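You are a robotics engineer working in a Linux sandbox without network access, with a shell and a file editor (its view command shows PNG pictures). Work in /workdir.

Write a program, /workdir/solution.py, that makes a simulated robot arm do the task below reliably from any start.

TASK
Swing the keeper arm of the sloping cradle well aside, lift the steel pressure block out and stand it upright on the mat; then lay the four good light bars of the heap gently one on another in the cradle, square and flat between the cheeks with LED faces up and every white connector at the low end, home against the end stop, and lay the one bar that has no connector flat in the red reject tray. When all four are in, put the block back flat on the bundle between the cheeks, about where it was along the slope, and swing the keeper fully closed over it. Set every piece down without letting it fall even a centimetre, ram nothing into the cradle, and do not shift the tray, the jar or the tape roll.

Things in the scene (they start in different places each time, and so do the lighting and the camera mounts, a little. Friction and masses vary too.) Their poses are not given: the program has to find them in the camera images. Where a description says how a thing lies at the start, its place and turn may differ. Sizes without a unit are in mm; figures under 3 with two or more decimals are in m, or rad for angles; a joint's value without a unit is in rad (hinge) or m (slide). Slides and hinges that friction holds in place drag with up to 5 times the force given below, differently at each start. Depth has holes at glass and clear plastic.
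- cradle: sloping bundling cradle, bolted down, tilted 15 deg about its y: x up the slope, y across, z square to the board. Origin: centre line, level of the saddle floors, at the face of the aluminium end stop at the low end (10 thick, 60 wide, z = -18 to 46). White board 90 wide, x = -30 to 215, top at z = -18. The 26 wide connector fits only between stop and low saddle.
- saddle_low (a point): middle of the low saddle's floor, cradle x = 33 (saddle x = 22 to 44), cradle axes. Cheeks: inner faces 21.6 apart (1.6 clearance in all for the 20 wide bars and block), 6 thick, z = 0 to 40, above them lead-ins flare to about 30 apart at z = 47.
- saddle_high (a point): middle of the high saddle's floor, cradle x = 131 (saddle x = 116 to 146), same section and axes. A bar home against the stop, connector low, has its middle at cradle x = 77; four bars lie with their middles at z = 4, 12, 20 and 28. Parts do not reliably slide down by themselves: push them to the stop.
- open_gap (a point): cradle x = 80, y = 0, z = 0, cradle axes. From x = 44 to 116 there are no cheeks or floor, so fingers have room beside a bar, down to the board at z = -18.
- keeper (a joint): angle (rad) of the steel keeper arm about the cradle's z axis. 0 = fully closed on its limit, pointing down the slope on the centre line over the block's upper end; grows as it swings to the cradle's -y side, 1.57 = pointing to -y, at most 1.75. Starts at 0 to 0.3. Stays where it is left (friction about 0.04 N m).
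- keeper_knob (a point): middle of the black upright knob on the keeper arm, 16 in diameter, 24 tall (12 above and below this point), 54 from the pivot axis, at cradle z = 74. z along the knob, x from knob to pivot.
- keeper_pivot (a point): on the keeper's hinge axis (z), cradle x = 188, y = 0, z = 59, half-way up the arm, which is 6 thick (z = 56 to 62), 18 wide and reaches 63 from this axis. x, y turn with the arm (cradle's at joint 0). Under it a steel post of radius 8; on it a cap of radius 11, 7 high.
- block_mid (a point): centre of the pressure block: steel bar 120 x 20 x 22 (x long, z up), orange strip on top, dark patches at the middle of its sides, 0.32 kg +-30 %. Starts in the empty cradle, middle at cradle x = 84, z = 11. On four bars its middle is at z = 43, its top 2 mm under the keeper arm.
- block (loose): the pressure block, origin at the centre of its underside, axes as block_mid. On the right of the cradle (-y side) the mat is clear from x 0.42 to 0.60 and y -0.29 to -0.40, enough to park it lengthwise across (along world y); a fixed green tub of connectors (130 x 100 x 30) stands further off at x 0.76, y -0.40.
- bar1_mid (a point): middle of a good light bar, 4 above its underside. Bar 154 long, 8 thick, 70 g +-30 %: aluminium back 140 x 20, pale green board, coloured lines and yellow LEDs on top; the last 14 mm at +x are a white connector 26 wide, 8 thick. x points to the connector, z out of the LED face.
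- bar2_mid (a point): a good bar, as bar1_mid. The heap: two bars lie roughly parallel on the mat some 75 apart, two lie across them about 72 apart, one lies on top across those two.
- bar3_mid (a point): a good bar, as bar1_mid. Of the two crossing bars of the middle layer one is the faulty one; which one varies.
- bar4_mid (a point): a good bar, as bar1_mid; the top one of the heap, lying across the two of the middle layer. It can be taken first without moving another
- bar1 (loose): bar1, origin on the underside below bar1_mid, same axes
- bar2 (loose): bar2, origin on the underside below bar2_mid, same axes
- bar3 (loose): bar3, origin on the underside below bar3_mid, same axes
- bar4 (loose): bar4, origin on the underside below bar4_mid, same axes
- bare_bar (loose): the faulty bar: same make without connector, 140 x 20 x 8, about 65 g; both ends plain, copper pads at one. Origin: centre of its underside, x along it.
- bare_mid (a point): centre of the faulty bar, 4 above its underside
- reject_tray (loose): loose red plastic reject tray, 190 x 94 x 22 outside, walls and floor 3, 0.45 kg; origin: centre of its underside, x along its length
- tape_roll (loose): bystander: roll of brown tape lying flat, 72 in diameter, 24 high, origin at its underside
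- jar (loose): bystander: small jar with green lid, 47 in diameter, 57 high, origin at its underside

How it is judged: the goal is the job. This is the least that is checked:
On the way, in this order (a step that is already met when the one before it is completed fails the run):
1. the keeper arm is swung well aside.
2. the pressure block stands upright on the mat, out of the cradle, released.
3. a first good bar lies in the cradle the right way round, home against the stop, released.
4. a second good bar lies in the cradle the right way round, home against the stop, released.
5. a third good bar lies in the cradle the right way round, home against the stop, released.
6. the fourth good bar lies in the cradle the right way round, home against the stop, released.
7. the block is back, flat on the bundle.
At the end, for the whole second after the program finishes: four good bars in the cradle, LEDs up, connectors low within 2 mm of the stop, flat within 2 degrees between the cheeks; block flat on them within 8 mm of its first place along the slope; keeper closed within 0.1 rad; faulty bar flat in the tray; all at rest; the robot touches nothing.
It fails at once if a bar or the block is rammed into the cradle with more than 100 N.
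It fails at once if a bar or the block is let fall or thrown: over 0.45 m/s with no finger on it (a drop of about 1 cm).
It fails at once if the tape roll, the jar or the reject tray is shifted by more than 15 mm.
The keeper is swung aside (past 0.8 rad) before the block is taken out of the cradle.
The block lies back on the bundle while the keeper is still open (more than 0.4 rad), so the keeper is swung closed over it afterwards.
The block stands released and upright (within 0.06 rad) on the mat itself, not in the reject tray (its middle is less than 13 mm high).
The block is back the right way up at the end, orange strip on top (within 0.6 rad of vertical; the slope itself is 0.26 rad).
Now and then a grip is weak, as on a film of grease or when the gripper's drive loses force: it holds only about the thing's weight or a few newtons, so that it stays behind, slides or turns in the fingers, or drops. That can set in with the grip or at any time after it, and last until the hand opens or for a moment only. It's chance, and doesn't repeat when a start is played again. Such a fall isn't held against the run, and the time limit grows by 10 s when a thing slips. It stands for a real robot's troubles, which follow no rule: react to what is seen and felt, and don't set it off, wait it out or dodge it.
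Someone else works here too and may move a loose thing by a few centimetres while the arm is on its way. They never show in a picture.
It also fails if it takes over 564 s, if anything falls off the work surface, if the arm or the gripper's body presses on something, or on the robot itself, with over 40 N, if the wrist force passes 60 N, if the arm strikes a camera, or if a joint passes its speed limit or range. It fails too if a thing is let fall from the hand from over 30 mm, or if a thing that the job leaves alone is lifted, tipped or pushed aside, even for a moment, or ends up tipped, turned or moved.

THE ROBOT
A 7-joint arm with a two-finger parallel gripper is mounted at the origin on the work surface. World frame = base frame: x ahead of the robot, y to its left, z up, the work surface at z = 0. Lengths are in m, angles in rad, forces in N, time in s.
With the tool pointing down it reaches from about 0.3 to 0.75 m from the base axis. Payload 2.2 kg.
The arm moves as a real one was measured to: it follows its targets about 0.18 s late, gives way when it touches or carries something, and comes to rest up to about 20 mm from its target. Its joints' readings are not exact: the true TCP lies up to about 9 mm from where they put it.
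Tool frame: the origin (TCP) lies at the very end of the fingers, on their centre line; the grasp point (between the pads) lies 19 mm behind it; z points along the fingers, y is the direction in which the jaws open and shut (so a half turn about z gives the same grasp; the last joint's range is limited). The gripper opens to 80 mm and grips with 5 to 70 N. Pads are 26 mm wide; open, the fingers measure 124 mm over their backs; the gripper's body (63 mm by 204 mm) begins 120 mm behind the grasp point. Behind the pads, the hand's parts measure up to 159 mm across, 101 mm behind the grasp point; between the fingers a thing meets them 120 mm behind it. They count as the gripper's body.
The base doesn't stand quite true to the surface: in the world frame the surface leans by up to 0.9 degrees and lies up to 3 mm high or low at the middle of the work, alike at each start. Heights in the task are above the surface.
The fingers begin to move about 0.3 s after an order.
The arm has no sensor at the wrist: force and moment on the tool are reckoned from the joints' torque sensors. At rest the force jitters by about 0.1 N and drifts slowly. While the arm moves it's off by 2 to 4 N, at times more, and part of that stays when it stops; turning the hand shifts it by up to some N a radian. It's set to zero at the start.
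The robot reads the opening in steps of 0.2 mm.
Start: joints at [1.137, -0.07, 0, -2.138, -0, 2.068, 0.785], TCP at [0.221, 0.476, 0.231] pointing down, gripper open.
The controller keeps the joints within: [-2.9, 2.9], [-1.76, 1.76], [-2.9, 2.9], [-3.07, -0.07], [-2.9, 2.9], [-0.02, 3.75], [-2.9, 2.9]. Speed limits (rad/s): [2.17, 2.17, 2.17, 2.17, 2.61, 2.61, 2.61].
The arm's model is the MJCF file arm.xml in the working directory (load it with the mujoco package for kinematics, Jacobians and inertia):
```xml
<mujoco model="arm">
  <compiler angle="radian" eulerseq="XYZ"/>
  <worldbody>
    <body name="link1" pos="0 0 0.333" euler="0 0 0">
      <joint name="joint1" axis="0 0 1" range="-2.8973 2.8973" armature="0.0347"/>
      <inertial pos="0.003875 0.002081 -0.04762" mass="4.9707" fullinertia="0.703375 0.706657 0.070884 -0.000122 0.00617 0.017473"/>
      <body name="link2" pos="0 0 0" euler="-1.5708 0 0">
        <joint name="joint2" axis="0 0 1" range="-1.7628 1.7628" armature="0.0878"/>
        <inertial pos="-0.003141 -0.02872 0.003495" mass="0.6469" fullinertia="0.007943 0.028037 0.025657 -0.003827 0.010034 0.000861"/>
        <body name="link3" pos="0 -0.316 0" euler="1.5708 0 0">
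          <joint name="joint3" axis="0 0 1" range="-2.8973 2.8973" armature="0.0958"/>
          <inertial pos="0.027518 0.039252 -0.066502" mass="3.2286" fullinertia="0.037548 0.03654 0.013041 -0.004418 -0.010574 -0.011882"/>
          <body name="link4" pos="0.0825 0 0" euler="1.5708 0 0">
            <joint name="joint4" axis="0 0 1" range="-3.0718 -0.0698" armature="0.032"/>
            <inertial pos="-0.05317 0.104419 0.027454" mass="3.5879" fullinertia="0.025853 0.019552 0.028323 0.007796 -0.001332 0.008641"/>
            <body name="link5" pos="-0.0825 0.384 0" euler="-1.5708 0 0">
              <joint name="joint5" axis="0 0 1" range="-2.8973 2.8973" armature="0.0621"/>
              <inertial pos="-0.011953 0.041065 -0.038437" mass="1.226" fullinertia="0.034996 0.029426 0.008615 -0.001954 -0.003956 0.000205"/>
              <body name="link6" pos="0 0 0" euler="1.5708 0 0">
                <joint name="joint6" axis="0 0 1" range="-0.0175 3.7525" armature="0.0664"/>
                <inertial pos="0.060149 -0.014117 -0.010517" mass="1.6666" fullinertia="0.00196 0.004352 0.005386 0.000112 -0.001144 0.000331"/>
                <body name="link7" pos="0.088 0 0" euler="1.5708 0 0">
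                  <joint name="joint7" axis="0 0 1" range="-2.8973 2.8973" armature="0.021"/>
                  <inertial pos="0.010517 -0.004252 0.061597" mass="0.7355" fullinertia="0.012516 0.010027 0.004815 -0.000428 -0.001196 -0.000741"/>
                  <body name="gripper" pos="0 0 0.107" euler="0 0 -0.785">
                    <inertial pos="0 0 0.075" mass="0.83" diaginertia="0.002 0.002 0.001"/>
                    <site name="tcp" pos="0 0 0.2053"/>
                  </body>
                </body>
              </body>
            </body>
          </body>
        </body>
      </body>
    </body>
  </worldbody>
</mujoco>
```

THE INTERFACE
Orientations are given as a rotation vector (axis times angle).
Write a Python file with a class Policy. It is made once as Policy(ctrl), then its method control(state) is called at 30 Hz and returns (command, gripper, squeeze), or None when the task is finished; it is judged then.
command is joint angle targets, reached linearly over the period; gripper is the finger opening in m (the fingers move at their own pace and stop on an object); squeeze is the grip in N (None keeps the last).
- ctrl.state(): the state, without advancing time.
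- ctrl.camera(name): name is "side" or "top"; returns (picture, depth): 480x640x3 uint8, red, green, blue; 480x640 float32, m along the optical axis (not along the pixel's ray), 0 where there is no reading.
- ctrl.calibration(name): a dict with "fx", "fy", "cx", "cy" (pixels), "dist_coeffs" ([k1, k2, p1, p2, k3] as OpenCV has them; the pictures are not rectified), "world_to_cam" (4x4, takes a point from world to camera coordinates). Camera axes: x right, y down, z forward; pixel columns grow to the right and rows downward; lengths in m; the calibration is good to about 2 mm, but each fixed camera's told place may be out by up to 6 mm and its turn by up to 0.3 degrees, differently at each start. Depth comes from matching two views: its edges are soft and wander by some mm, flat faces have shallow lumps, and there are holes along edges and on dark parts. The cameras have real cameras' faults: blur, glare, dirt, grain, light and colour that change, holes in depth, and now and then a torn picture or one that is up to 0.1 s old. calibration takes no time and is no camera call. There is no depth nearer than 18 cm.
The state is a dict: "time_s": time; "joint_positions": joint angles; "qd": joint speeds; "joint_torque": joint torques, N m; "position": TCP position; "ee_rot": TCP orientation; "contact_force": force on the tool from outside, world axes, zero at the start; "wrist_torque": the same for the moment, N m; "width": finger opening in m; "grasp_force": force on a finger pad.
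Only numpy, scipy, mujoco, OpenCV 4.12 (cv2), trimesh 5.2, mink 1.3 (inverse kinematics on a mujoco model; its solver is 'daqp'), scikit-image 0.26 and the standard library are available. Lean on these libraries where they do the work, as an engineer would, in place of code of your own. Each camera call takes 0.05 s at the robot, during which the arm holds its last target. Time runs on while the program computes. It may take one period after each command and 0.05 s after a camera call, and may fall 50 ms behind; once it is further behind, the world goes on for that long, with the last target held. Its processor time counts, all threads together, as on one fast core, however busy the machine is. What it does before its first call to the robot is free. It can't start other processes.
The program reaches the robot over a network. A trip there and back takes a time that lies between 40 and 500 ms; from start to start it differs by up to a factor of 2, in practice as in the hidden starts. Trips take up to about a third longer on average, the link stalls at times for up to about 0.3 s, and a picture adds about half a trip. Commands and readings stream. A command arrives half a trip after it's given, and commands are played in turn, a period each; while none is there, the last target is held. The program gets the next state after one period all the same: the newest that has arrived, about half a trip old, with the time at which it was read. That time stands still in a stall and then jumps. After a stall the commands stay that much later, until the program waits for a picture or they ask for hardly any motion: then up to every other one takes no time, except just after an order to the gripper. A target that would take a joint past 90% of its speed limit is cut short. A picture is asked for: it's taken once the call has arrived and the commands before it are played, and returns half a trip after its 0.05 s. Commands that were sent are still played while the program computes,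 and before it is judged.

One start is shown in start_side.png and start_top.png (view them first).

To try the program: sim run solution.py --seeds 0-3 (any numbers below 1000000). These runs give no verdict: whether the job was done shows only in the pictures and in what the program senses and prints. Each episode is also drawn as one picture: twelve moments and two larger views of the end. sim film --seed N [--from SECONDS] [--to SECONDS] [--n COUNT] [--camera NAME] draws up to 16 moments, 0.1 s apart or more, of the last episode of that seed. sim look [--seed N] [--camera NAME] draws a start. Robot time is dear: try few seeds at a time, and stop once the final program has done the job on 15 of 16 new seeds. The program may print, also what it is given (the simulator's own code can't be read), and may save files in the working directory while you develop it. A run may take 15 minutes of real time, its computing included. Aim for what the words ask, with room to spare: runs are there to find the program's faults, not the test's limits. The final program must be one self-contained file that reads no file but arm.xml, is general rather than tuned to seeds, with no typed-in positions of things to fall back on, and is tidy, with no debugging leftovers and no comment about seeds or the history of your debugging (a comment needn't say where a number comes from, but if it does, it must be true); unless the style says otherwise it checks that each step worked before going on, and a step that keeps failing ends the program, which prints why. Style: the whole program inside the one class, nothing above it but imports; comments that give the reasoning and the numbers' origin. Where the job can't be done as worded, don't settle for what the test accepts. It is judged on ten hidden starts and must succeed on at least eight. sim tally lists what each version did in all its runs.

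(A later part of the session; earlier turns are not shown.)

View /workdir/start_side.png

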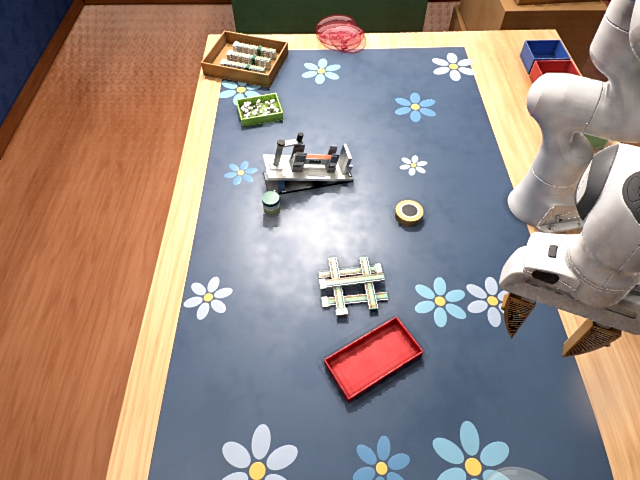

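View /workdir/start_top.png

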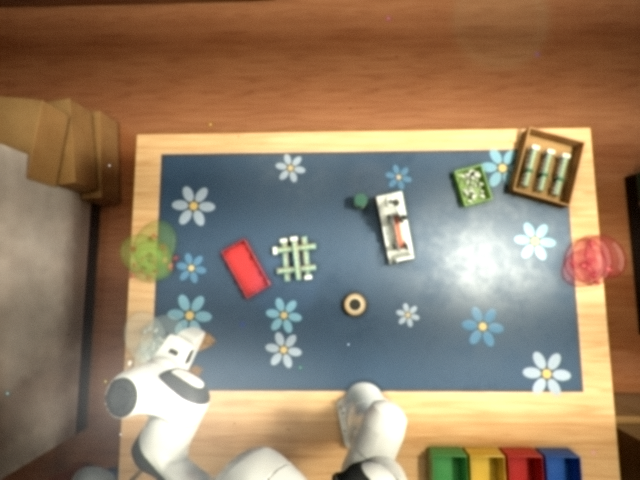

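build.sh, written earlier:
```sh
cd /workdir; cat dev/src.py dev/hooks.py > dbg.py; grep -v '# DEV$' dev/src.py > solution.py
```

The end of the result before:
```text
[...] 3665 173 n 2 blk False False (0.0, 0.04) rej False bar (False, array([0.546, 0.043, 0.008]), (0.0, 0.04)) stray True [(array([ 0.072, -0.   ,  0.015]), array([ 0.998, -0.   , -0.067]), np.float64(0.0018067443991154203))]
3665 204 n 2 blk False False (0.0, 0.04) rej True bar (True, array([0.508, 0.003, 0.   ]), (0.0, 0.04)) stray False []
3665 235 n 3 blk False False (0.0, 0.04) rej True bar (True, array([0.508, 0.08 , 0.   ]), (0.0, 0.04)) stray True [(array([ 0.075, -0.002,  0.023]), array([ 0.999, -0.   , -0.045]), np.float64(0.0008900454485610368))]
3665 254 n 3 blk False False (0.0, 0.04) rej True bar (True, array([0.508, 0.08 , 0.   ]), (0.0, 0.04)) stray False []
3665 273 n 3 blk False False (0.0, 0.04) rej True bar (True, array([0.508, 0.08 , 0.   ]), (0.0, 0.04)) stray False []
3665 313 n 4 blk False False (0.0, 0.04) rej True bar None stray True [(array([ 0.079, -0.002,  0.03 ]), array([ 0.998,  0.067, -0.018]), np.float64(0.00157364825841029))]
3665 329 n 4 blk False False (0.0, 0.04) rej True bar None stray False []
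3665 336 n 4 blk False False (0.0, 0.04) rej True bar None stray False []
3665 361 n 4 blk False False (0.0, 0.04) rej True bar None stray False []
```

```bash
cd /workdir; python - <<'E'
from dev.ed import *
F='dev/src.py'
sub(F,("            count = self.bars_in_slot()\n","""            if bar.good and worked and self.bars_in_slot() != seated + 1:  # eye and hand disagree: look again
                yield from self.survey()
            count = self.bars_in_slot()
"""),
('''        if fit.support > 0.7 and fit.end_support > 0.5 and abs(fit.x[1]) < 0.0045 and not piece.unsure:''',
'''        piece.unsure |= piece.good and connector(fit.pose) < -0.1
        if fit.support > 0.7 and fit.end_support > 0.5 and abs(fit.x[1]) < 0.0045 and not piece.unsure:'''),
("        # A small miss up or down",'''        def connector(T):
            return np.clip(self.blueness(side, T, 70) - self.blueness(side, T, -70), -0.3, 0.3)

        # A small miss up or down'''),
("            connector = self.blueness(side, fit.pose, 70) - self.blueness(side, fit.pose, -70)\n",""),
("2 * np.clip(connector, -0.3, 0.3)","2 * connector(fit.pose)"),("fit.end_support, connector, fit=fit","fit.end_support, connector(fit.pose), fit=fit"),
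('self.note("grip", fit.x * 1000, fit.support, fit.end_support,','self.note("grip", fit.x * 1000, fit.support, fit.end_support, connector(fit.pose),'),
("for turn in (0, np.pi) if piece.unsure else (0,):","for turn in (0, np.pi) if piece.unsure and piece.good else (0,):"),
("                return None\n        piece.pose, piece.in_cradle","                return None\n            face = face @ self.frame((0, 0, 0.002))  # soft depth edges take about this much off\n        piece.pose, piece.in_cradle"))
E
sh dev/build.sh; rm -rf old/run_*; mkdir -p old/r1; mv data/run_* old/r1/
cat > dev/sum.sh <<'E'
for d in "$@"; do echo == $d; grep -v -e ' face ' -e fingers -e ' kin ' -e findtray -e ' room 0 0.04' -e ' down ' -e ' spot ' -e ' above ' $d/log.txt | uniq | cut -c1-110; done
E
time sim run dbg.py --seeds 1,5,6,7
```

```text
seed 1: ran (510.75 s, 11.88 s of it while the program computed)
  peaks (forces smoothed over 0.04 s; joint_speed as a share of its limit): {'wrist_N': 10.62, 'joint_speed': 0.58}
  printed:
    ID 6069
    At 179 s: the grip feels weak; gripping again.
    At 275 s: the piece keeps catching on its way down.
    At 369 s: the piece keeps catching on its way down.
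    Giving up: the bars keep going wrong.
    fr [0.728 0.979 0.68  0.971 0.832 0.572 0.508] bias [-0.388 -0.176 -0.201  0.175 -0.028 -0.079  0.053]
seed 5: ran (54.88 s, 2.12 s of it while the program computed)
  peaks (forces smoothed over 0.04 s; joint_speed as a share of its limit): {'wrist_N': 7.65, 'joint_speed': 0.53}
  printed:
    ID 5864
    Giving up: the block is not in the cradle.
    fr [0.72  0.993 0.65  0.881 0.801 0.508 0.457] bias [ 0.    -0.107  0.     0.069 -0.031 -0.022 -0.003]
seed 6: ran (319.77 s, 6.99 s of it while the program computed)
  peaks (forces smoothed over 0.04 s; joint_speed as a share of its limit): {'wrist_N': 11.26, 'joint_speed': 0.68}
  printed:
    ID 4700
    Done.
    fr [0.81  1.101 0.646 0.841 0.803 0.545 0.433] bias [-0.414 -0.233 -0.22   0.154 -0.028 -0.01   0.053]
seed 7: ran (301.67 s, 4.74 s of it while the program computed)
  peaks (forces smoothed over 0.04 s; joint_speed as a share of its limit): {'wrist_N': 14.57, 'joint_speed': 0.8}
  printed:
    ID 4852
    At 182 s: the bar was not felt to meet the stop.
    At 230 s: the bar was not felt to meet the stop.
    At 280 s: the piece keeps catching on its way down.
    Giving up: the piece keeps catching on its way down.
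    fr [0.59  1.217 0.664 0.909 0.931 0.591 0.459] bias [-0.439  0.052  0.36   0.196 -0.039 -0.04   0.071]
seed 1 drawn, picture: /workdir/pics/film_16_1.png
seed 5 drawn, picture: /workdir/pics/film_16_5.png
seed 6 drawn, picture: /workdir/pics/film_16_6.png
seed 7 drawn, picture: /workdir/pics/film_16_7.png
4 run

real	8m38.360s
user	0m0.035s
sys	0m0.004s
```

```bash
cd /workdir; sh dev/sum.sh data/run_6069 data/run_5864 data/run_4852; grep -e pushed -e onbundle -e keeper data/run_4700/log.txt
cat > dev/crops.py <<'E'
from view import *
rows=[]
for id in sys.argv[1:]:
    P=load_policy(id); S=surveys(id); r=[]
    for g in S:
        P.use(g); sc=P.scene; c=P.project(sc.side.cam,P.apply(P.cradle,[[.09,0,.03]]))[0].astype(int)
        a=up(sc.side.rgb[c[1]-36:c[1]+28,c[0]-45:c[0]+45,::-1].astype(np.uint8),3); cv2.putText(a,'%s %.0f'%(id,g[0][3]['time_s']),(3,14),0,.5,(0,255,255),2); r.append(a)
    r+=[a*0]*(-len(r)%7); rows+=[np.hstack(r[i:i+7]) for i in range(0,len(r),7)]
cv2.imwrite('o.png',np.vstack(rows))
E
python dev/crops.py 6069 5864 4852
```

View /workdir/o.png

```text
== data/run_6069
4.6 board 0.981
4.6 cradle [ 0.535 -0.151  0.036] 0.2283 0.5367
4.6 bar True [0.633 0.073 0.016] -0.3107 0.02294 [0.059 1.454 0.313] 0.7658
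40.8 keeper 0.28 0.2873 0.95
51.0 keeper hand [186.887 -53.728  66.888] [1.084 1.653 1.023]
58.6 keeper 1.5 1.503 1
58.6 slot_top 0.02317 0.02467 0.01 77.38443 -8.351459
66.0 closed [0.035 0.633 2.788] 0.01775 49.99
70.9 slot -1.059 1.06
74.6 slot -32.97 31.9
78.8 grip [  0.672   6.616 -10.041] 1 1 0.08385408
78.8 grip2 [ -2.486  -5.284 -10.527] 1 1 0.083361745
86.4 lowered [ 0.051  0.876 -1.841] [ 2.916 -0.291 -1.698]
94.8 block [ 0.447 -0.347  0.   ] [ 0.446 -0.356  0.021] 1
94.8 bar True [0.633 0.073 0.016] -0.3073 0.02286 [0.394 1.645 0.331] 0.8018
99.5 hover [-0.296  0.134 -1.577] 0.8119 1
103.6 closed [-0.54   0.628  0.245] 0.01555 30
110.0 grip [-1.478  1.365  6.707] 0.863 1 0.15427649
118.2 lowered [-2.895 -0.23  -0.556] [ 3.45  -1.146  1.186]
120.1 pushed 5 [ 1.541 -0.143 -0.617] [ 0.87  -0.323  1.318] 30
121.1 pushed 9 [ 2.015 -0.221 -0.827] [-4.698 -0.438  2.816] 30
128.8 slot_top 0.01034 0.004338 0.03 10.067346 -0.19892189
128.8 bar True [0.589 0.08  0.008] 1.272 0.01717 [0.336 0.291 1.718] 0.8542
137.1 hover [-0.387 -0.945 -1.378] 0.8472 1
141.1 closed [ 0.577 -0.212  2.747] 0.01391 30
150.2 grip [-3.048  1.266 13.679] 0.8767 1 0.14629829
155.9 lowered [-3.207 -0.109 -0.612] [ 3.528 -1.255  1.979]
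157.9 pushed 5 [ 1.577  0.549 -0.912] [-0.507 -1.985  2.363] 30.01
158.9 pushed 9 [ 2.301  0.626 -1.011] [-2.72  -1.351  3.379] 30.01
166.8 slot_top 0.01819 0.006188 0.34 2.7653472 -1.0001385
170.6 slot_top 0.01821 0.006209 0.28 2.87592 -1.175792
170.6 stray [ 0.079 -0.004  0.017] [-1.     0.018 -0.026] 0.003035
178.7 closed [-0.333 -3.249  0.432] 0.0194 2.326
181.1 closed [-0.198 -2.946  0.469] 0.01464 30
184.6 grip [ -2.928   2.669 -26.055] 0.88 1 0.10701966
184.6 grip2 [ -4.14   -2.277 -25.121] 0.8933 1 0.10675073
184.6 grip2 [ -4.75   -2.546 -21.348] 0.8026 0.8462 -0.10741258
191.6 lowered [-3.12  -0.217 -1.56 ] [ 3.163 -0.333  1.895]
193.5 pushed 5 [ 0.414  0.011 -1.924] [-0.581 -1.233  3.491] 30.01
194.6 pushed 9 [ 2.583  0.254 -2.007] [-2.816 -1.464  5.641] 30.01
195.6 pushed 13 [ 2.973  0.187 -2.15 ] [-7.486 -1.509  5.914] 30.01
203.4 slot_top 0.01816 0.02316 3.886e-16 3.5420392 -0.9220139
207.0 slot_top 0.01654 0.02304 0.01 3.6450486 0.15437809
207.0 bar False [0.663 0.061 0.008] -1.699 0.0153 [ 1.379 -0.077 -0.107] 0.8095
213.3 hover [-0.162 -0.43  -1.276] 0.8261 1
217.2 closed [-0.332 -0.079  0.737] 0.01537 30
223.5 tray [-2.441 -0.136 -1.397] 0.9424 0.881
227.7 lowered [-0.432  1.278  0.019] [1.243 0.608 4.196]
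235.9 slot_top 0.01572 0.01472 0.01 31.878323 0.28891128
235.9 bar True [0.634 0.111 0.   ] 2.89 0.009022 [0.561 0.373 1.678] 0.9469
240.8 hover [ 0.09   0.649 -5.168] 0.8932 0.9286
244.7 closed [0.252 0.035 0.949] 0.01519 30
249.9 grip [-0.83   1.139  8.39 ] 0.9067 1 0.089119196
258.9 lowered [-3.141 -0.201  7.052] [ 6.359 -1.512  7.724]
262.6 lowered [-0.655 -0.226  7.119] [ 5.411 -1.959  6.815]
266.4 lowered [-5.578 -0.193  7.101] [3.484 0.023 4.653]
270.1 lowered [-2.899  0.706  7.092] [ 5.487 -2.266  7.68 ]
273.8 lowered [-3.179 -0.874  7.055] [ 5.497 -2.037  6.713]
284.0 lowered [-0.456 -0.618 -0.161] [ 1.225 -0.387  2.57 ]
292.5 slot_top 0.01588 0.02338 0.01 3.4801805 0.37105343
292.5 bar True [0.618 0.034 0.   ] -0.2462 0.007213 [0.65  1.759 0.472] 0.9725
298.7 hover [-0.179  0.093 -3.297] 0.9633 0.9231
302.7 closed [-0.758  0.593  0.059] 0.01555 30
309.3 grip [-1.381  0.751 -9.564] 0.7733 0.9231 0.07150233
316.1 lowered [-4.062  0.261  3.232] [ 1.299 -0.883  2.452]
319.7 lowered [-1.765  0.416  0.818] [ 2.202 -2.448  2.325]
321.6 pushed 5 [ 3.09   0.341 -0.37 ] [-3.506 -1.467  1.099] 30
322.6 pushed 9 [ 3.242  0.314 -0.44 ] [-4.989 -1.013  1.884] 30
330.4 slot_top 0.02594 0.02794 -0.01 4.176942 -2.049553
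334.1 slot_top 0.02318 0.02768 3.886e-16 4.1161113 -1.3158509
334.1 stray [ 0.081 -0.005  0.023] [-0.999  0.018 -0.029] 0.004923
342.2 closed [ 0.439 -4.841  0.06 ] 0.01574 30.49
345.7 grip [ -4.966   0.46  -53.092] 0.8356 0.9231 0.08801615
345.7 grip2 [ -5.269  -0.379 -54.719] 0.8077 0.9231 0.08633232
345.7 grip2 [ -5.445  -0.355 -75.682] 0.8026 0.7692 -0.047248602
352.7 lowered [-2.824 -0.396  6.03 ] [ 4.237 -1.363  7.127]
356.4 lowered [-0.359 -0.413  6.03 ] [ 5.451 -1.589  5.431]
360.4 lowered [-5.277 -0.357  6.032] [ 4.878 -0.943  6.996]
364.3 lowered [-2.834  0.544  6.037] [ 4.518 -1.432  6.714]
368.0 lowered [-2.999 -1.085  6.008] [ 4.741 -0.721  6.688]
378.2 lowered [-0.155  0.632 -0.937] [ 3.766 -2.543  1.714]
386.6 slot_top 0.01686 0.01236 3.886e-16 10.0740385 -0.35329938
393.6 closed [ 0.388 -0.059  0.905] 0.01482 30
395.5 pushed 5 [ 0.389  0.108 -0.141] [-0.992  0.098  2.493] 30
396.5 pushed 9 [ 0.854  0.061 -0.345] [-4.149  0.18   3.557] 30
404.4 slot_top 0.01717 0.00517 -0.33 3.9743874 -1.0695523
408.3 slot_top 0.01703 0.005027 -0.36 5.0748506 -1.088548
408.3 stray [ 0.079 -0.004  0.017] [-0.999  0.018  0.028] 0.001245
416.1 closed [ 0.35  -3.204  0.558] 0.01482 30
419.8 grip [-2.429  2.466  2.523] 0.6892 0.8462 0.084899664
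419.8 grip2 [-3.738 -2.115  3.739] 0.6842 0.8462 0.087245226
419.8 grip2 [ -4.412  -2.225 -28.482] 0.7403 0.6923 0.017567873
426.8 lowered [-3.187 -0.055 -1.683] [ 3.755 -0.225  1.27 ]
428.8 pushed 5 [ 2.089 -0.004 -1.966] [-0.23  -1.034  4.121] 30
429.8 pushed 9 [ 2.607  0.001 -2.061] [-4.989 -1.154  4.872] 30
437.6 slot_top 0.01827 0.02127 0.04 3.7684247 -1.1359296
441.3 slot_top 0.0166 0.0206 0.04 5.2021637 -0.57095677
441.3 stray [ 0.081 -0.004  0.017] [-1.     0.018 -0.012] 0.002061
449.4 closed [-0.326 -3.521  0.358] 0.01482 30
453.0 grip [ -4.623   2.218 -18.255] 0.8378 1 0.08874941
453.0 grip2 [ -5.679  -1.813 -18.073] 0.8267 1 0.09031737
453.0 grip2 [ -6.304  -2.107 -47.272] 0.7632 0.8462 -0.050039887
461.2 lowered [-3.225  0.012 -1.265] [2.366 0.206 1.715]
463.1 pushed 5 [ 1.714  0.023 -1.328] [-0.453 -1.646  0.009] 30
464.2 pushed 9 [ 2.275 -0.021 -1.568] [-5.425 -1.328  1.286] 30
472.0 slot_top 0.01533 0.003333 -0.45 3.866774 0.4822568
475.7 slot_top 0.01785 0.01085 -0.02 3.7881992 -0.84592664
475.7 stray [ 0.079 -0.005  0.017] [-1.     0.018  0.001] 0.001279
483.6 closed [-0.195 -4.754  0.012] 0.01482 30
487.3 grip [ -2.461   2.572 -11.048] 0.8684 0.9231 0.05843532
487.3 grip2 [ -3.564  -2.043 -14.058] 0.8312 0.9231 0.05812311
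487.3 grip2 [ -3.94   -2.382 -35.836] 0.7308 0.7692 -0.03611338
494.3 lowered [-2.937 -0.17  -0.988] [ 4.11  -0.844  0.983]
496.2 pushed 5 [ 2.02 -0.07 -1.24] [-0.419 -2.988  3.785] 30
497.2 pushed 9 [ 2.435 -0.085 -1.368] [-4.217 -2.692  4.046] 30
505.2 slot_top 0.01827 0.01977 0.01 6.040473 -1.4849229
509.0 slot_top 0.01818 0.01968 3.886e-16 5.90759 -1.5205916
== data/run_5864
4.4 board 0.9732
4.4 cradle [ 0.437 -0.017  0.037] -0.1057 0.5085
4.4 bar True [0.574 0.149 0.016] -0.3355 0.02358 [0.954 1.126 0.327] 0.7414
36.6 keeper -0.06 0.03033 1
46.4 keeper hand [184.897 -53.591  66.998] [-2.489 -1.673  0.471]
53.1 keeper 1.48 1.468 1
53.1 slot_top 0.02247 0.02397 0.01 43.941383 1.0810134
== data/run_4852
4.5 board 0.9714
4.5 cradle [ 0.478 -0.216  0.037] -0.1328 0.5201
4.5 bar True [0.529 0.058 0.016] -0.0385 0.02143 [1.017 1.598 0.354] 0.7788
39.8 keeper 0.04 0.1356 1
50.5 keeper hand [180.898 -52.943  66.697] [-4.053  1.23   1.881]
57.8 keeper 1.36 1.377 1
57.8 slot_top 0.02146 0.02196 0.01 92.507454 -5.603847
66.4 closed [-0.645  0.163  2.67 ] 0.01775 50
71.3 slot -1.842 0.2416
75.1 slot -24.77 21.36
79.1 grip [-0.462  1.296  2.697] 1 1 0.0662508
88.3 lowered [ 1.281  0.655 -0.651] [0.152 1.1   0.306]
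96.6 block [ 0.448 -0.357  0.   ] [ 0.444 -0.36   0.021] 1
96.6 bar True [0.529 0.058 0.016] -0.0377 0.02135 [1.016 1.63  0.345] 0.7522
101.3 hover [ 0.108  0.031 -5.662] 0.7876 1
105.2 closed [-0.267  0.242  0.833] 0.01739 29.99
112.1 grip [-0.514  4.979 29.21 ] 0.7692 0.9091 0.22850811
112.1 grip2 [-1.14  -4.157 28.888] 0.75 0.9091 0.22997367
119.3 lowered [-2.924  0.019 -1.6  ] [1.758 2.459 2.387]
121.1 pushed 5 [ 1.282  0.232 -1.851] [-2.685  1.751  3.365] 30
122.2 pushed 9 [ 2.914  0.149 -2.114] [-6.07   0.595  5.656] 30.01
123.2 pushed 13 [ 3.429  0.11  -2.238] [-10.01    1.836   6.12 ] 30.01
130.9 slot_top 0.006853 0.005353 0.15 31.793146 7.221424
134.5 slot_top 0.006146 0.005146 0.13 32.352337 8.340119
148.5 closed [-1.83  -1.127  1.633] 0.01574 30
159.4 grip [-2.953  0.745 77.954] 0.6711 0.9091 -0.3
159.4 grip2 [-3.553 -1.308 90.629] 0.6795 0.9167 -0.3
159.4 grip2 [-3.617 -0.493 94.539] 0.725 0.9167 0.3
167.3 lowered [-2.376  1.145 30.091] [2.216 0.133 3.345]
172.1 lowered [-2.693  1.25  20.971] [ 5.933  0.722 13.849]
176.8 lowered [-7.526  1.22   2.718] [3.264 0.511 3.724]
179.2 pushed 5 [-6.992  1.263  3.754] [-3.942  0.499  1.527] 30
180.2 pushed 9 [-6.635  1.304  3.607] [-7.267 -0.259  2.312] 30
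190.1 slot_top 0.00662 0.00462 0.11 31.839334 7.732814
197.8 closed [-0.258 -1.028  0.66 ] 0.01574 30
207.8 grip [-3.66  -0.63  94.749] 0.6234 0.7273 -0.3
207.8 grip2 [ -3.724   0.36  106.917] 0.7013 0.8333 -0.3
207.8 grip2 [-3.816  0.648 94.412] 0.7013 0.9167 0.3
215.6 lowered [-4.526  0.909 21.61 ] [ 4.912  0.556 12.136]
220.2 lowered [-7.465  1.066  5.625] [1.528 0.914 3.347]
223.9 lowered [-7.705  1.011  2.712] [1.781 1.256 3.59 ]
226.4 pushed 5 [-7.149  1.056  3.851] [-4.405 -0.505  0.975] 30
227.4 pushed 9 [-6.794  1.085  3.706] [-8.235 -1.032  0.428] 30
237.3 slot_top 0.006147 0.004147 0.14 32.11908 8.178536
245.1 closed [-0.302 -0.904  0.681] 0.01574 30
254.9 grip [-3.709 -0.134 85.263] 0.64 0.9091 -0.3
254.9 grip2 [ -3.81    0.656 106.804] 0.5921 0.8182 -0.3
254.9 grip2 [ -3.785   0.571 100.805] 0.7105 0.9091 0.3
262.6 lowered [-4.642  0.887 21.112] [ 6.311  0.422 11.331]
266.8 lowered [-3.124  0.916 21.265] [ 6.27   0.289 12.859]
271.5 lowered [-7.767  0.916  3.12 ] [3.082 0.132 3.708]
275.1 lowered [-7.687  1.323  3.765] [ 2.182 -1.779  3.039]
278.9 lowered [-7.682  0.854  4.017] [1.914 0.857 4.639]
291.3 lowered [1.203 0.766 5.116] [-1.314 -2.159  5.871]
295.0 lowered [0.828 0.499 5.103] [-0.038 -2.88   4.389]
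298.6 lowered [0.646 0.305 5.099] [-0.271 -2.994  4.446]
39.3 keeper 0.02 0.1188 0.95
49.2 keeper hand [184.764 -54.139  67.402] [-2.746 -0.033 -1.464]
57.1 keeper 1.46 1.462 1
124.1 pushed 5 [0.475 0.116 0.079] [-3.547  2.487  3.948] 30
125.3 pushed 9 [ 1.954  0.066 -0.03 ] [-8.558  1.62   1.933] 30
126.3 pushed 13 [ 2.288  0.061 -0.174] [-11.878   1.749   3.049] 30
187.9 pushed 5 [1.631 0.225 0.046] [0.379 2.188 4.627] 30
189.0 pushed 9 [ 2.394  0.196 -0.059] [-3.257  1.818  3.909] 30
223.4 pushed 5 [1.641 0.059 0.13 ] [-3.468  0.965  3.331] 30
224.6 pushed 9 [ 2.056  0.054 -0.038] [-7.616  1.208  5.131] 30
256.5 pushed 5 [1.216 0.252 0.144] [-3.879  1.239  2.195] 30
257.6 pushed 9 [ 1.613  0.242 -0.041] [-9.164  1.456  2.446] 30.01
299.9 onbundle 0.08223 0.08237 1
299.9 keeper 1.46 1.463 1
310.3 keeper hand [135.339   3.156  66.937] [-0.33  -8.322  1.066]
318.0 keeper -0.1 -0.01131 1
```

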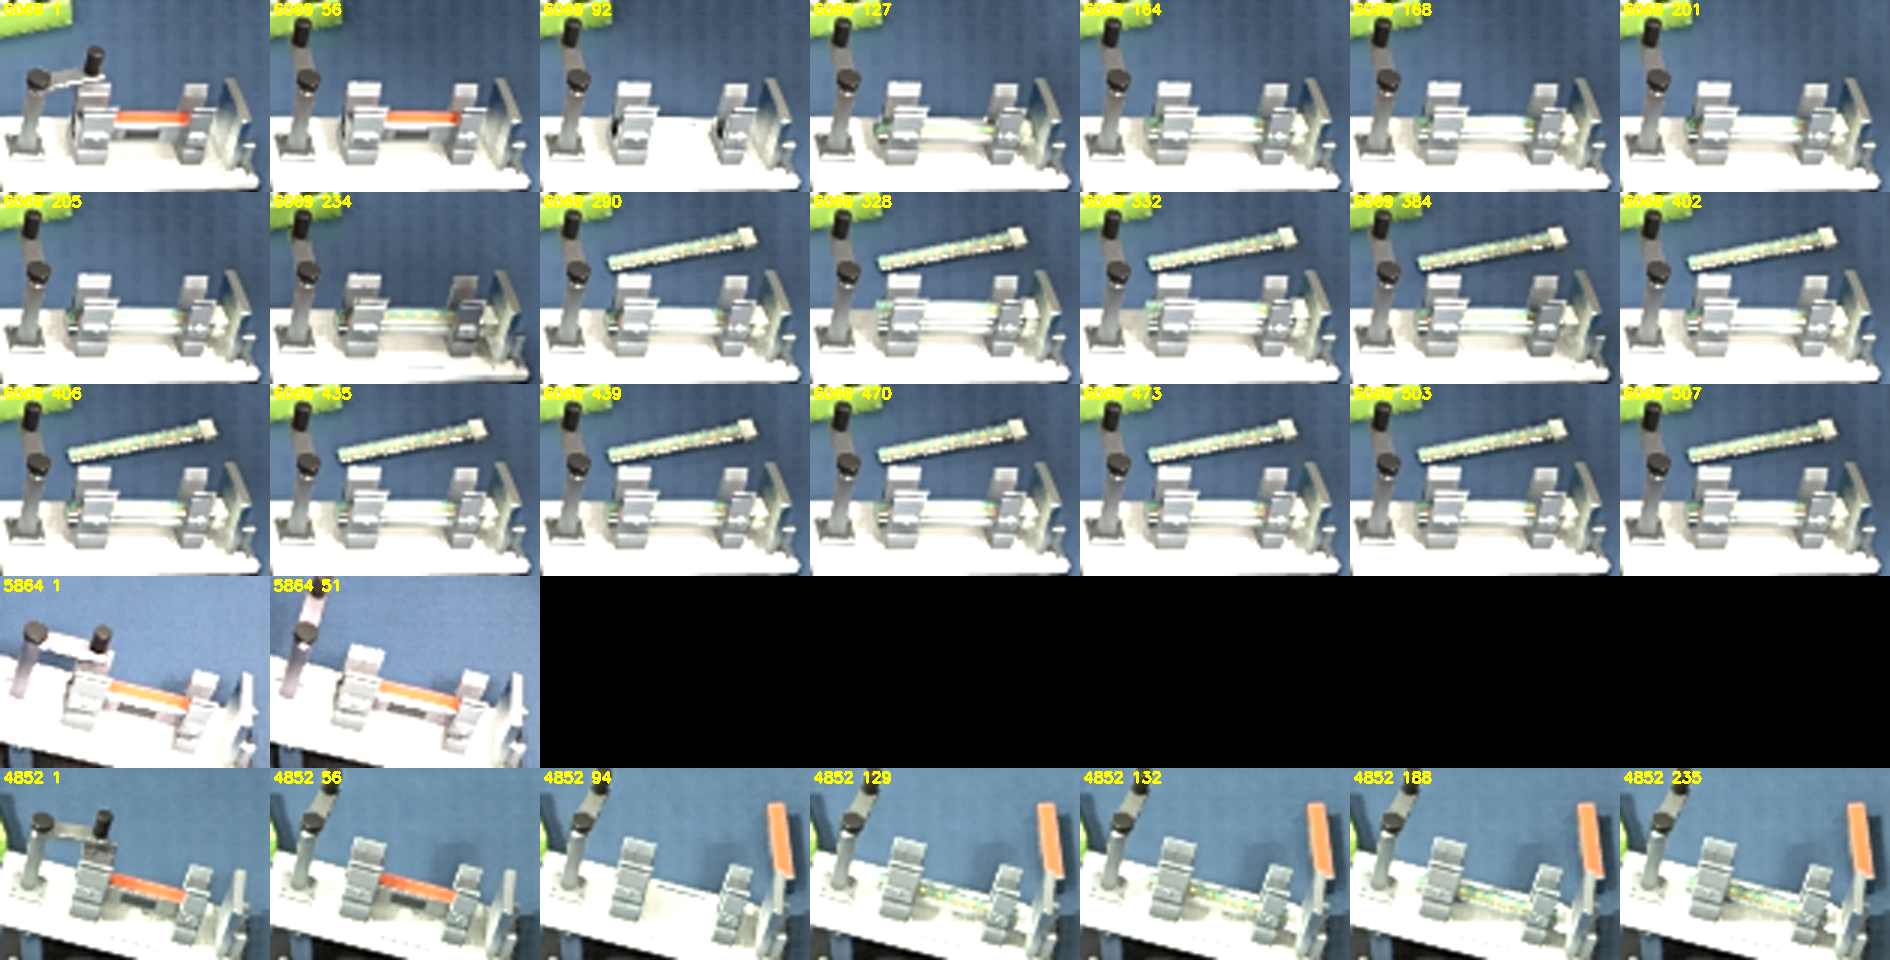

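```bash
cd /workdir; cat > cap.py <<'E'
import pickle
class Policy:
    def __init__(s, ctrl):
        d={'side':[], 'top':[],'state':ctrl.state()}
        for n in ('side','top'):
            d['cal_'+n]=ctrl.calibration(n)
            for i in range(3): d[n].append(ctrl.camera(n))
        i='%04d' % (int(abs(d['cal_side']['world_to_cam'][0, 3])*1e5) % 10000); print(i, ctrl.state()['time_s'])
        pickle.dump(d,open(f'data/start_{i}.pkl','wb'))
    def control(s,st):
        return None
E
sim run cap.py --seeds 8-23 | grep -v -e peaks -e printed | paste - - 
python - <<'E'
from dev.ed import *
F='dev/src.py'
sub(F,("self.slot_holds(4 * self.LAYER + self.BLOCK, self.redness)","self.slot_holds(4 * self.LAYER + self.BLOCK)"),
("        if not self.slot_holds(self.BLOCK, self.redness, 0.006):\n            raise self.Setback(\"the block is not in the cradle\")\n",""),
("self.slot_holds(self.BLOCK, self.redness, 0.006)","self.slot_holds(self.BLOCK)"),
("        self.tidy = self.scene.from_above\n        self.note(\"cradle\"",'''        # The block is known to lie in the slot, which shows how far the top camera's depth is off there.
        self.depth_error = self.slot_top() - self.BLOCK
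        if abs(self.depth_error) > 0.006:
            raise self.Setback("the block is not in the cradle")
        self.note("cradle"'''),("self.heading(self.cradle), self.lag)","self.heading(self.cradle), self.lag, self.depth_error)"),
("        self.tidy = None ","        self.depth_error = 0.0  # of the top camera, in the slot\n        self.tidy = None "),
("self.bars_in_slot() == seated + 1:\n                step","self.slot_holds(self.LAYER * (seated + 1)):\n                step"),
('''            if bar.good and worked and self.bars_in_slot() != seated + 1:  # eye and hand disagree: look again
                yield from self.survey()
            count = self.bars_in_slot()
            if bar.good and worked and count == seated + 1:
                seated, bar, self.tidy = count, None, self.scene.from_above
''','''            if bar.good and worked and self.slot_holds(self.LAYER * (seated + 1)):
                seated, bar, self.tidy = seated + 1, None, self.scene.from_above
'''),
("                seated = seated if count is None else min(seated, count)\n","""                if seated and self.slot_top() < self.LAYER * seated and not self.slot_holds(self.LAYER * seated):
                    seated = max(0, round(self.slot_top() / self.LAYER))  # a seated bar came out with the last one
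"""),
("        if untouched:\n","        untouched &= not block.unsure\n        if untouched:\n"),
("self.push_home(home, 0.003 - self.piece_in(home)[0], (-0.0025, 0.0055))","self.push_home(home, 0.003 - self.piece_in(home)[0])"),
("self.push_home(home, 0.005, (-0.002, 0.011))  # it can lie up to 8 mm short of home","self.push_home(home, 0.005)"),
("def push_home(self, home, distance, expected):","def push_home(self, home, distance):"),
("            if stalled or now > expected[1]:\n                break\n","            if stalled or now > 0.011:  # lying flat, it was at most 8 mm from home; so the fingers are sliding\n                break\n"),
("        if not (stalled and expected[0] < now < expected[1]):","        if not (stalled and -0.008 < now < 0.011):"),
("in_cradle=in_cradle, image=self.redness,","in_cradle=in_cradle, image=self.orange,"),
('''        def orange(view):
            return view.rgb[..., 0] - view.rgb[..., 2]

''',''),("(side, orange, fingers","(side, self.orange, fingers"),
('''    def greenness(view):
        return view.rgb[..., 1] - (view.rgb[..., 0] + view.rgb[..., 2]) / 2''','''    def orange(view):
        return view.rgb[..., 0] - view.rgb[..., 2]'''),
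("            piece.grip = np.linalg.inv(hand) @ fit.pose\n","            piece.grip, piece.unsure = np.linalg.inv(hand) @ fit.pose, True\n"),
('''        ends = abs(points[:, 0]) > abs(np.vstack(parts)[:, 0]).max() - 1e-6
''','''        length = abs(np.vstack(parts)[:, 0]).max() - 1e-6
        ends = [good[end].mean() for end in (points[:, 0] > length, points[:, 0] < -length) if end.sum() > 2]
'''),("end_support=good[ends].mean() if ends.any() else 0.0)","end_support=min(ends, default=1.0))"),
("`end_support` the same for the ends.","`end_support` the same for its worse end."),
("options.append((fit.support + fit.end_support - 3 * min(wrong, 0.4), fit, bar))","options.append((2 * fit.support + fit.end_support - 3 * min(wrong, 0.4), fit, bar))"),
("return bar if score > 0.5 and fit.support > 0.5 else None","return bar if score > 0.9 and fit.support > 0.5 else None"),
("fit.end_support > 0.5 and abs(fit.x[1]) < 0.0045","fit.end_support > 0.3 and abs(fit.x[1]) < 0.0035"),
("fit.end_support < 0.4 or np.linalg.norm(fit.x[:2]) > 0.004","fit.end_support < 0.25 or np.linalg.norm(fit.x[:2]) > 0.004"),
("fit.end_support > 0.4 and np.linalg.norm(fit.x[:2]) < 0.008","fit.end_support > 0.3 and np.linalg.norm(fit.x[:2]) < 0.008"),
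("spot = self.free_spot((0.45, -0.35), 0.09)  # as near as may be to the strip that the task keeps clear","spot = self.free_spot((0.45, -0.35), 0.09, [self.backdrop()])  # near the strip that the task keeps clear"),
("spot = self.free_spot(self.pose, 0.1)","spot = self.free_spot(self.pose, 0.1, [self.backdrop()])"),
("spots.append(self.free_spot(near, 0.065, spots[-2:]))","spots.append(self.free_spot(near, 0.065, [(spot, 0.2) for spot in spots[-2:]]))"),
('''        for spot in avoid:
            ok &= np.linalg.norm(centres - spot, axis=2) > 0.2''','''        for spot, distance in avoid:
            ok &= np.linalg.norm(centres - spot, axis=2) > distance'''),
("    def blobs(self",'''    def backdrop(self):
        """The patch of mat (middle, radius) behind a piece shown over the cradle; it is best kept empty."""
        shown, eye = self.apply(self.cradle, (0.08, 0, 0.1)), self.cams["side"].pose[:3, 3]
        return shown + (shown - eye) * shown[2] / (eye[2] - shown[2]), 0.14

    def blobs(self'''))
between(F,"    def show_over_cradle(","        yield from self.settle(0.002, 1)",'''    def show_over_cradle(self, seat):
        """Holds the piece over its seat, where the side camera sees its ends against plain mat; checks the grip."""
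        over = self.slot @ self.frame((0, 0, -self.apply(np.linalg.inv(self.slot), seat[:3, 3])[2]))
        over = over @ np.linalg.inv(self.slot) @ seat
        ends = self.lattice([*range(-88, -45, 4), *range(48, 89, 4)], (-14, 0, 14), (-3, 4, 11))

        def clutter(offset):
            behind = self.colours(self.scene.side, self.apply(over @ self.frame(offset), ends))[:, 0]
            return np.percentile(behind, 95) - np.median(behind) + 200 * np.linalg.norm(offset)

        down_slope = -np.sign(seat[:3, 0] @ self.slot[:3, 0])
        offset = min(self.lattice((0, 25 * down_slope), (0,), range(88, 140, 12)), key=clutter)
        self.note("show", offset, clutter(offset) - 200 * np.linalg.norm(offset))  # DEV
        yield from self.carry(self.carrying(over, offset))
''')
sub(F,('''        over = self.slot @ self.frame((0, 0, -self.apply(np.linalg.inv(self.slot), seat[:3, 3])[2]))
        over = over @ np.linalg.inv(self.slot) @ seat
''','''        over = seat @ self.frame((0, 0, -self.apply(np.linalg.inv(self.slot), seat[:3, 3])[2]))  # at floor level
'''),("abs(here[0] - 0.08) > 0.03 or","abs(here[0] - 0.075) > 0.05 or"),
("< 0.04 and abs(goal[5]","< 0.06 and abs(goal[5]"),
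("            self.block_x += np.clip(self.piece_in(self.slot)[0] - self.block_x, -0.004, 0.004)","            self.block_x += np.clip(block.grip[0, 3] - taken_at, -0.004, 0.004)"),
("        if from_floor:\n","        taken_at = block.grip[0, 3]\n        if from_floor:\n"),
('''        yield from self.glide((self.carrying(seat, (along, 0, above_lead_ins)), 0.05))''','''        yield from self.glide((self.carrying(seat, (along, 0, above_lead_ins + 0.02)), 0.08),
                              (self.carrying(seat, (along, 0, above_lead_ins)), 0.05))'''),
("        yield from self.lower_onto(seat, aims + (along, 0))","        yield from self.lower_onto(seat, 0.005 if self.held.unsure else 0.003, aims + (along, 0))"),
("self.lower_onto(T, [(0, 0)] * 3)","self.lower_onto(T, 0.006)"),("self.lower_onto(floor)","self.lower_onto(floor, 0.005)"),
("def lower_onto(self, T, aims=((0, 0),)):","def lower_onto(self, T, within, aims=((0, 0), (0, 0))):"),
('''            if self.piece_in(T)[2] < 0.003:
                self.load = 0.0
                return
''','''            if self.held.unsure and self.piece_in(T)[2] < 0.008:
                # It may be askew in the fingers and down at one end only: a light grip lets it turn flat.
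                yield from self.jaws(0.0, 10)
                yield from self.glide((self.backed_off(-0.006), 0.012))
                yield from self.rest()
                self.adopt_pose()
                self.note("flattened", self.piece_in(T) * 1000)  # DEV
                self.squeeze = self.held.squeeze
            if self.piece_in(T)[2] < within:
                self.load = 0.0
                return
'''))
between(F,"    def slot_top(","    def block_on_bundle(",'''    def slot_top(self, x=0.08, half_length=0.026):
        """Height, in the cradle's frame, of the top of what lies in the open gap; by the top camera's depth."""
        p = self.apply(np.linalg.inv(self.cradle), self.cloud(self.scene.top))
        p = p[(abs(p[:, 0] - x) < half_length) & (p[:, 2] < 0.09)]
        # Depth edges wander, so the crest is sought a little to either side.
        strips = [p[abs(p[:, 1] - y) < 0.0055, 2] for y in np.arange(-0.008, 0.0081, 0.001)]
        top = max((np.median(strip) for strip in strips if len(strip)), default=np.inf) - self.depth_error
        self.note("slot_top", x, top * 1000)  # DEV
        return top

    def slot_holds(self, height):
        """Is the slot filled up to `height`? A piece that hangs on a lead-in or the stop is 8 mm or more higher.

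        Two pictures tell it to about 1.3 mm; in doubt, more are taken.
        """
        if 0.003 < abs(self.slot_top() - height) < 0.006:
            self.set_scene(self.scene.side, self.shoot("top", 4))
        return abs(self.slot_top() - height) < 0.004

''')
between(F,"        top = self.slot_top(self.redness if","        else:\n            # Across the cradle",'''        low, top, high = self.slot_top(0.064, 0.012), self.slot_top(), self.slot_top(0.096, 0.012)
        if bundle + piece.height - 0.004 < min(top, low + 0.006, high + 0.006) and top < 0.047 + piece.height:
            # Between the cheeks, where the fingers fit only in the gap. If it lies flat, its height is known.
            flat = top < bundle + piece.height + 0.004
            height, rise = (bundle + piece.height, 0) if flat else (top, np.clip((high - low) / 0.032, -0.35, 0.35))
            face = self.slot @ self.frame((0.08, 0, height), 0, rise)
''')
E
sh dev/build.sh
cat > dev/starts.py <<'E'
from view import *
np.set_printoptions(precision=2,suppress=True,linewidth=190)
G={}; exec(open('dbg.py').read(),G); B=G['Base']; ims=[]
for f in sorted(glob.glob('data/start_*')):
    d=pickle.load(open(f,'rb'))
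    class C:
        i=0
        def calibration(s,n): return d['cal_'+n]
        def state(s): return d['state']
        def camera(s,n): s.i+=1; return d[n][s.i%3]
    P=B(C()); N=[]; P.note=lambda *a,**k:N.append((a,k)); get=lambda n:[a[1:] for a,k in N if a[0]==n]
    try:
        P.first_look(); k=P.find_keeper(); b=P.find_bar(1,1); t=P.find_tray()
        print(f[11:15],'cr',P.cradle[:3,3]*1000,'%.2f s%.2f de %.1f'%(P.heading(P.cradle),get('board')[0][0],P.depth_error*1000),'kp %.2f s%.2f'%(k,get('keeper')[0][2]),'tray %.2f'%get('findtray')[0][1],t[:2,3],'bar',[(x[0],x[1][:2],round(x[3]*1000,1),x[4],round(x[5],2)) for x in get('bar')],[c.round() for F,c in P.faces() if F[2,3]>.02][:1],'park',P.free_spot((.45,-.35),.09,[P.backdrop()])[:2])
    except Exception as e: print(f,repr(e))
    ims.append(np.hstack([d['side'][0][0][90:410,190:500,::-1],d['top'][0][0][140:330,190:510,::-1].transpose(1,0,2)[::-1,::-1][:,::-1]]))
cv2.imwrite('o.png',np.vstack([np.hstack(ims[i:i+4]) for i in range(0,len(ims),4)]))
E
python dev/starts.py
```

View /workdir/o.png

```text
seed 8: ran (5.43 s)	    5937 3.9083
seed 9: ran (5.38 s)	    7595 3.8833
seed 10: ran (6.07 s)	    6649 4.45
seed 11: ran (6.04 s)	    3917 4.4167
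seed 12: ran (5.22 s)	    7716 3.7333
seed 13: ran (6.27 s)	    6095 4.7333
seed 14: ran (4.81 s)	    6870 3.275
seed 15: ran (6.63 s)	    7356 5.0333
seed 16: ran (5.37 s)	    4524 3.8667
seed 17: ran (6.45 s)	    6698 4.775
seed 18: ran (6.57 s)	    7287 5.0083
seed 19: ran (6.46 s)	    4384 4.8917
seed 20: ran (5.37 s)	    4826 3.85
seed 21: ran (6.45 s)	    5886 4.875
seed 22: ran (6.27 s)	    5349 4.6917
seed 23: ran (5.98 s)	    3532 4.4167
16 run	
3532 cr [429.179 -10.304  37.435] -0.19 s0.76 de -0.4 kp 0.20 s0.95 tray 0.96 [0.572 0.304] bar [(True, array([0.639, 0.128]), np.float64(22.5), array([0.304, 2.556, 1.009]), np.float64(0.82))] [array([165., 183., 146.], dtype=float32)] park [ 0.448 -0.352]
3917 cr [ 477.2   -235.175   37.614] -0.23 s0.96 de -0.1 kp 0.01 s0.83 tray 0.94 [0.367 0.447] bar [(True, array([0.349, 0.032]), np.float64(24.4), array([-0.814, -0.885, -0.642]), np.float64(0.14))] [array([223., 229., 207.], dtype=float32)] park [ 0.4  -0.36]
data/start_4384.pkl Setback("the cradle's outline does not fit")
4524 cr [460.19  -91.343  38.847] -0.08 s0.83 de -0.6 kp -0.11 s0.61 tray 0.94 [0.491 0.338] bar [(False, array([0.56 , 0.056]), np.float64(22.3), array([0.85 , 0.849, 0.068]), np.float64(0.68))] [array([205., 225., 187.], dtype=float32)] park [ 0.432 -0.392]
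4826 cr [ 454.653 -263.841   37.939] 0.01 s1.00 de -0.8 kp -0.05 s0.85 tray 0.98 [0.384 0.371] bar [(True, array([0.539, 0.234]), np.float64(22.8), array([0.304, 1.082, 2.31 ]), np.float64(0.82))] [array([196., 235., 212.], dtype=float32)] park [ 0.368 -0.384]
5349 cr [ 455.766 -181.554   37.892] 0.08 s0.99 de -0.7 kp 0.14 s0.95 tray 1.00 [0.417 0.296] bar [(True, array([0.569, 0.09 ]), np.float64(23.3), array([0.279, 2.634, 1.013]), np.float64(0.85))] [array([157., 175., 149.], dtype=float32)] park [ 0.36 -0.32]
5886 cr [ 477.98  -168.095   38.535] -0.21 s0.99 de -0.1 kp 0.06 s1.00 tray 0.89 [0.382 0.247] bar [(True, array([0.605, 0.035]), np.float64(21.5), array([0.702, 2.436, 1.065]), np.float64(0.83))] [array([123., 112.,  93.], dtype=float32)] park [ 0.384 -0.328]
5937 cr [446.293 -94.104  37.637] 0.14 s0.85 de 0.4 kp 0.11 s0.61 tray 0.93 [0.517 0.258] bar [(True, array([0.475, 0.077]), np.float64(22.1), array([0.3  , 1.996, 0.522]), np.float64(0.65))] [array([72., 87., 70.], dtype=float32)] park [ 0.44  -0.384]
6095 cr [ 429.393 -169.158   37.278] -0.12 s0.98 de 1.0 kp 0.04 s1.00 tray 1.00 [0.44  0.259] bar [(True, array([0.597, 0.082]), np.float64(21.9), array([0.535, 1.054, 2.556]), np.float64(0.88))] [array([132., 146., 120.], dtype=float32)] park [ 0.336 -0.296]
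6649 cr [ 487.242 -155.729   36.997] -0.17 s0.97 de 0.5 kp 0.22 s1.00 tray 0.99 [0.538 0.27 ] bar [(True, array([0.502, 0.082]), np.float64(23.9), array([0.487, 1.91 , 0.984]), np.float64(0.77))] [array([182., 200., 178.], dtype=float32)] park [ 0.384 -0.352]
6698 cr [459.392 -81.587  36.66 ] -0.06 s0.99 de 1.7 kp 0.25 s1.00 tray 0.96 [0.479 0.39 ] bar [(True, array([0.597, 0.21 ]), np.float64(23.3), array([0.667, 0.953, 2.352]), np.float64(0.84))] [array([197., 231., 200.], dtype=float32)] park [ 0.432 -0.376]
data/start_6870.pkl ValueError('cannot convert float NaN to integer')
7287 cr [ 403.757 -149.325   38.425] -0.21 s0.90 de 0.1 kp 0.13 s1.00 tray 0.93 [0.525 0.429] bar [(True, array([0.649, 0.236]), np.float64(22.1), array([0.771, 1.287, 1.867]), np.float64(0.78))] [array([216., 241., 216.], dtype=float32)] park [ 0.56 -0.4 ]
7356 cr [ 467.236 -145.35    38.336] -0.23 s0.98 de -0.7 kp 0.15 s0.94 tray 0.99 [0.436 0.47 ] bar [(True, array([0.49 , 0.216]), np.float64(22.1), array([0.419, 0.693, 2.368]), np.float64(0.89))] [array([179., 201., 168.], dtype=float32)] park [ 0.368 -0.352]
data/start_7595.pkl ValueError('cannot convert float NaN to integer')
7716 cr [430.356 -37.526  38.878] -0.15 s0.69 de -0.8 kp -0.09 s0.39 tray 0.99 [0.612 0.283] bar [(True, array([0.632, 0.089]), np.float64(22.4), array([0.962, 1.802, 0.735]), np.float64(0.77))] [array([213., 234., 200.], dtype=float32)] park [ 0.448 -0.352]
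numpy/_core/fromnumeric.py:3860: RuntimeWarning: Mean of empty slice.
  return _methods._mean(a, axis=axis, dtype=dtype,
numpy/_core/_methods.py:144: RuntimeWarning: invalid value encountered in scalar divide
  ret = ret.dtype.type(ret / rcount)
```

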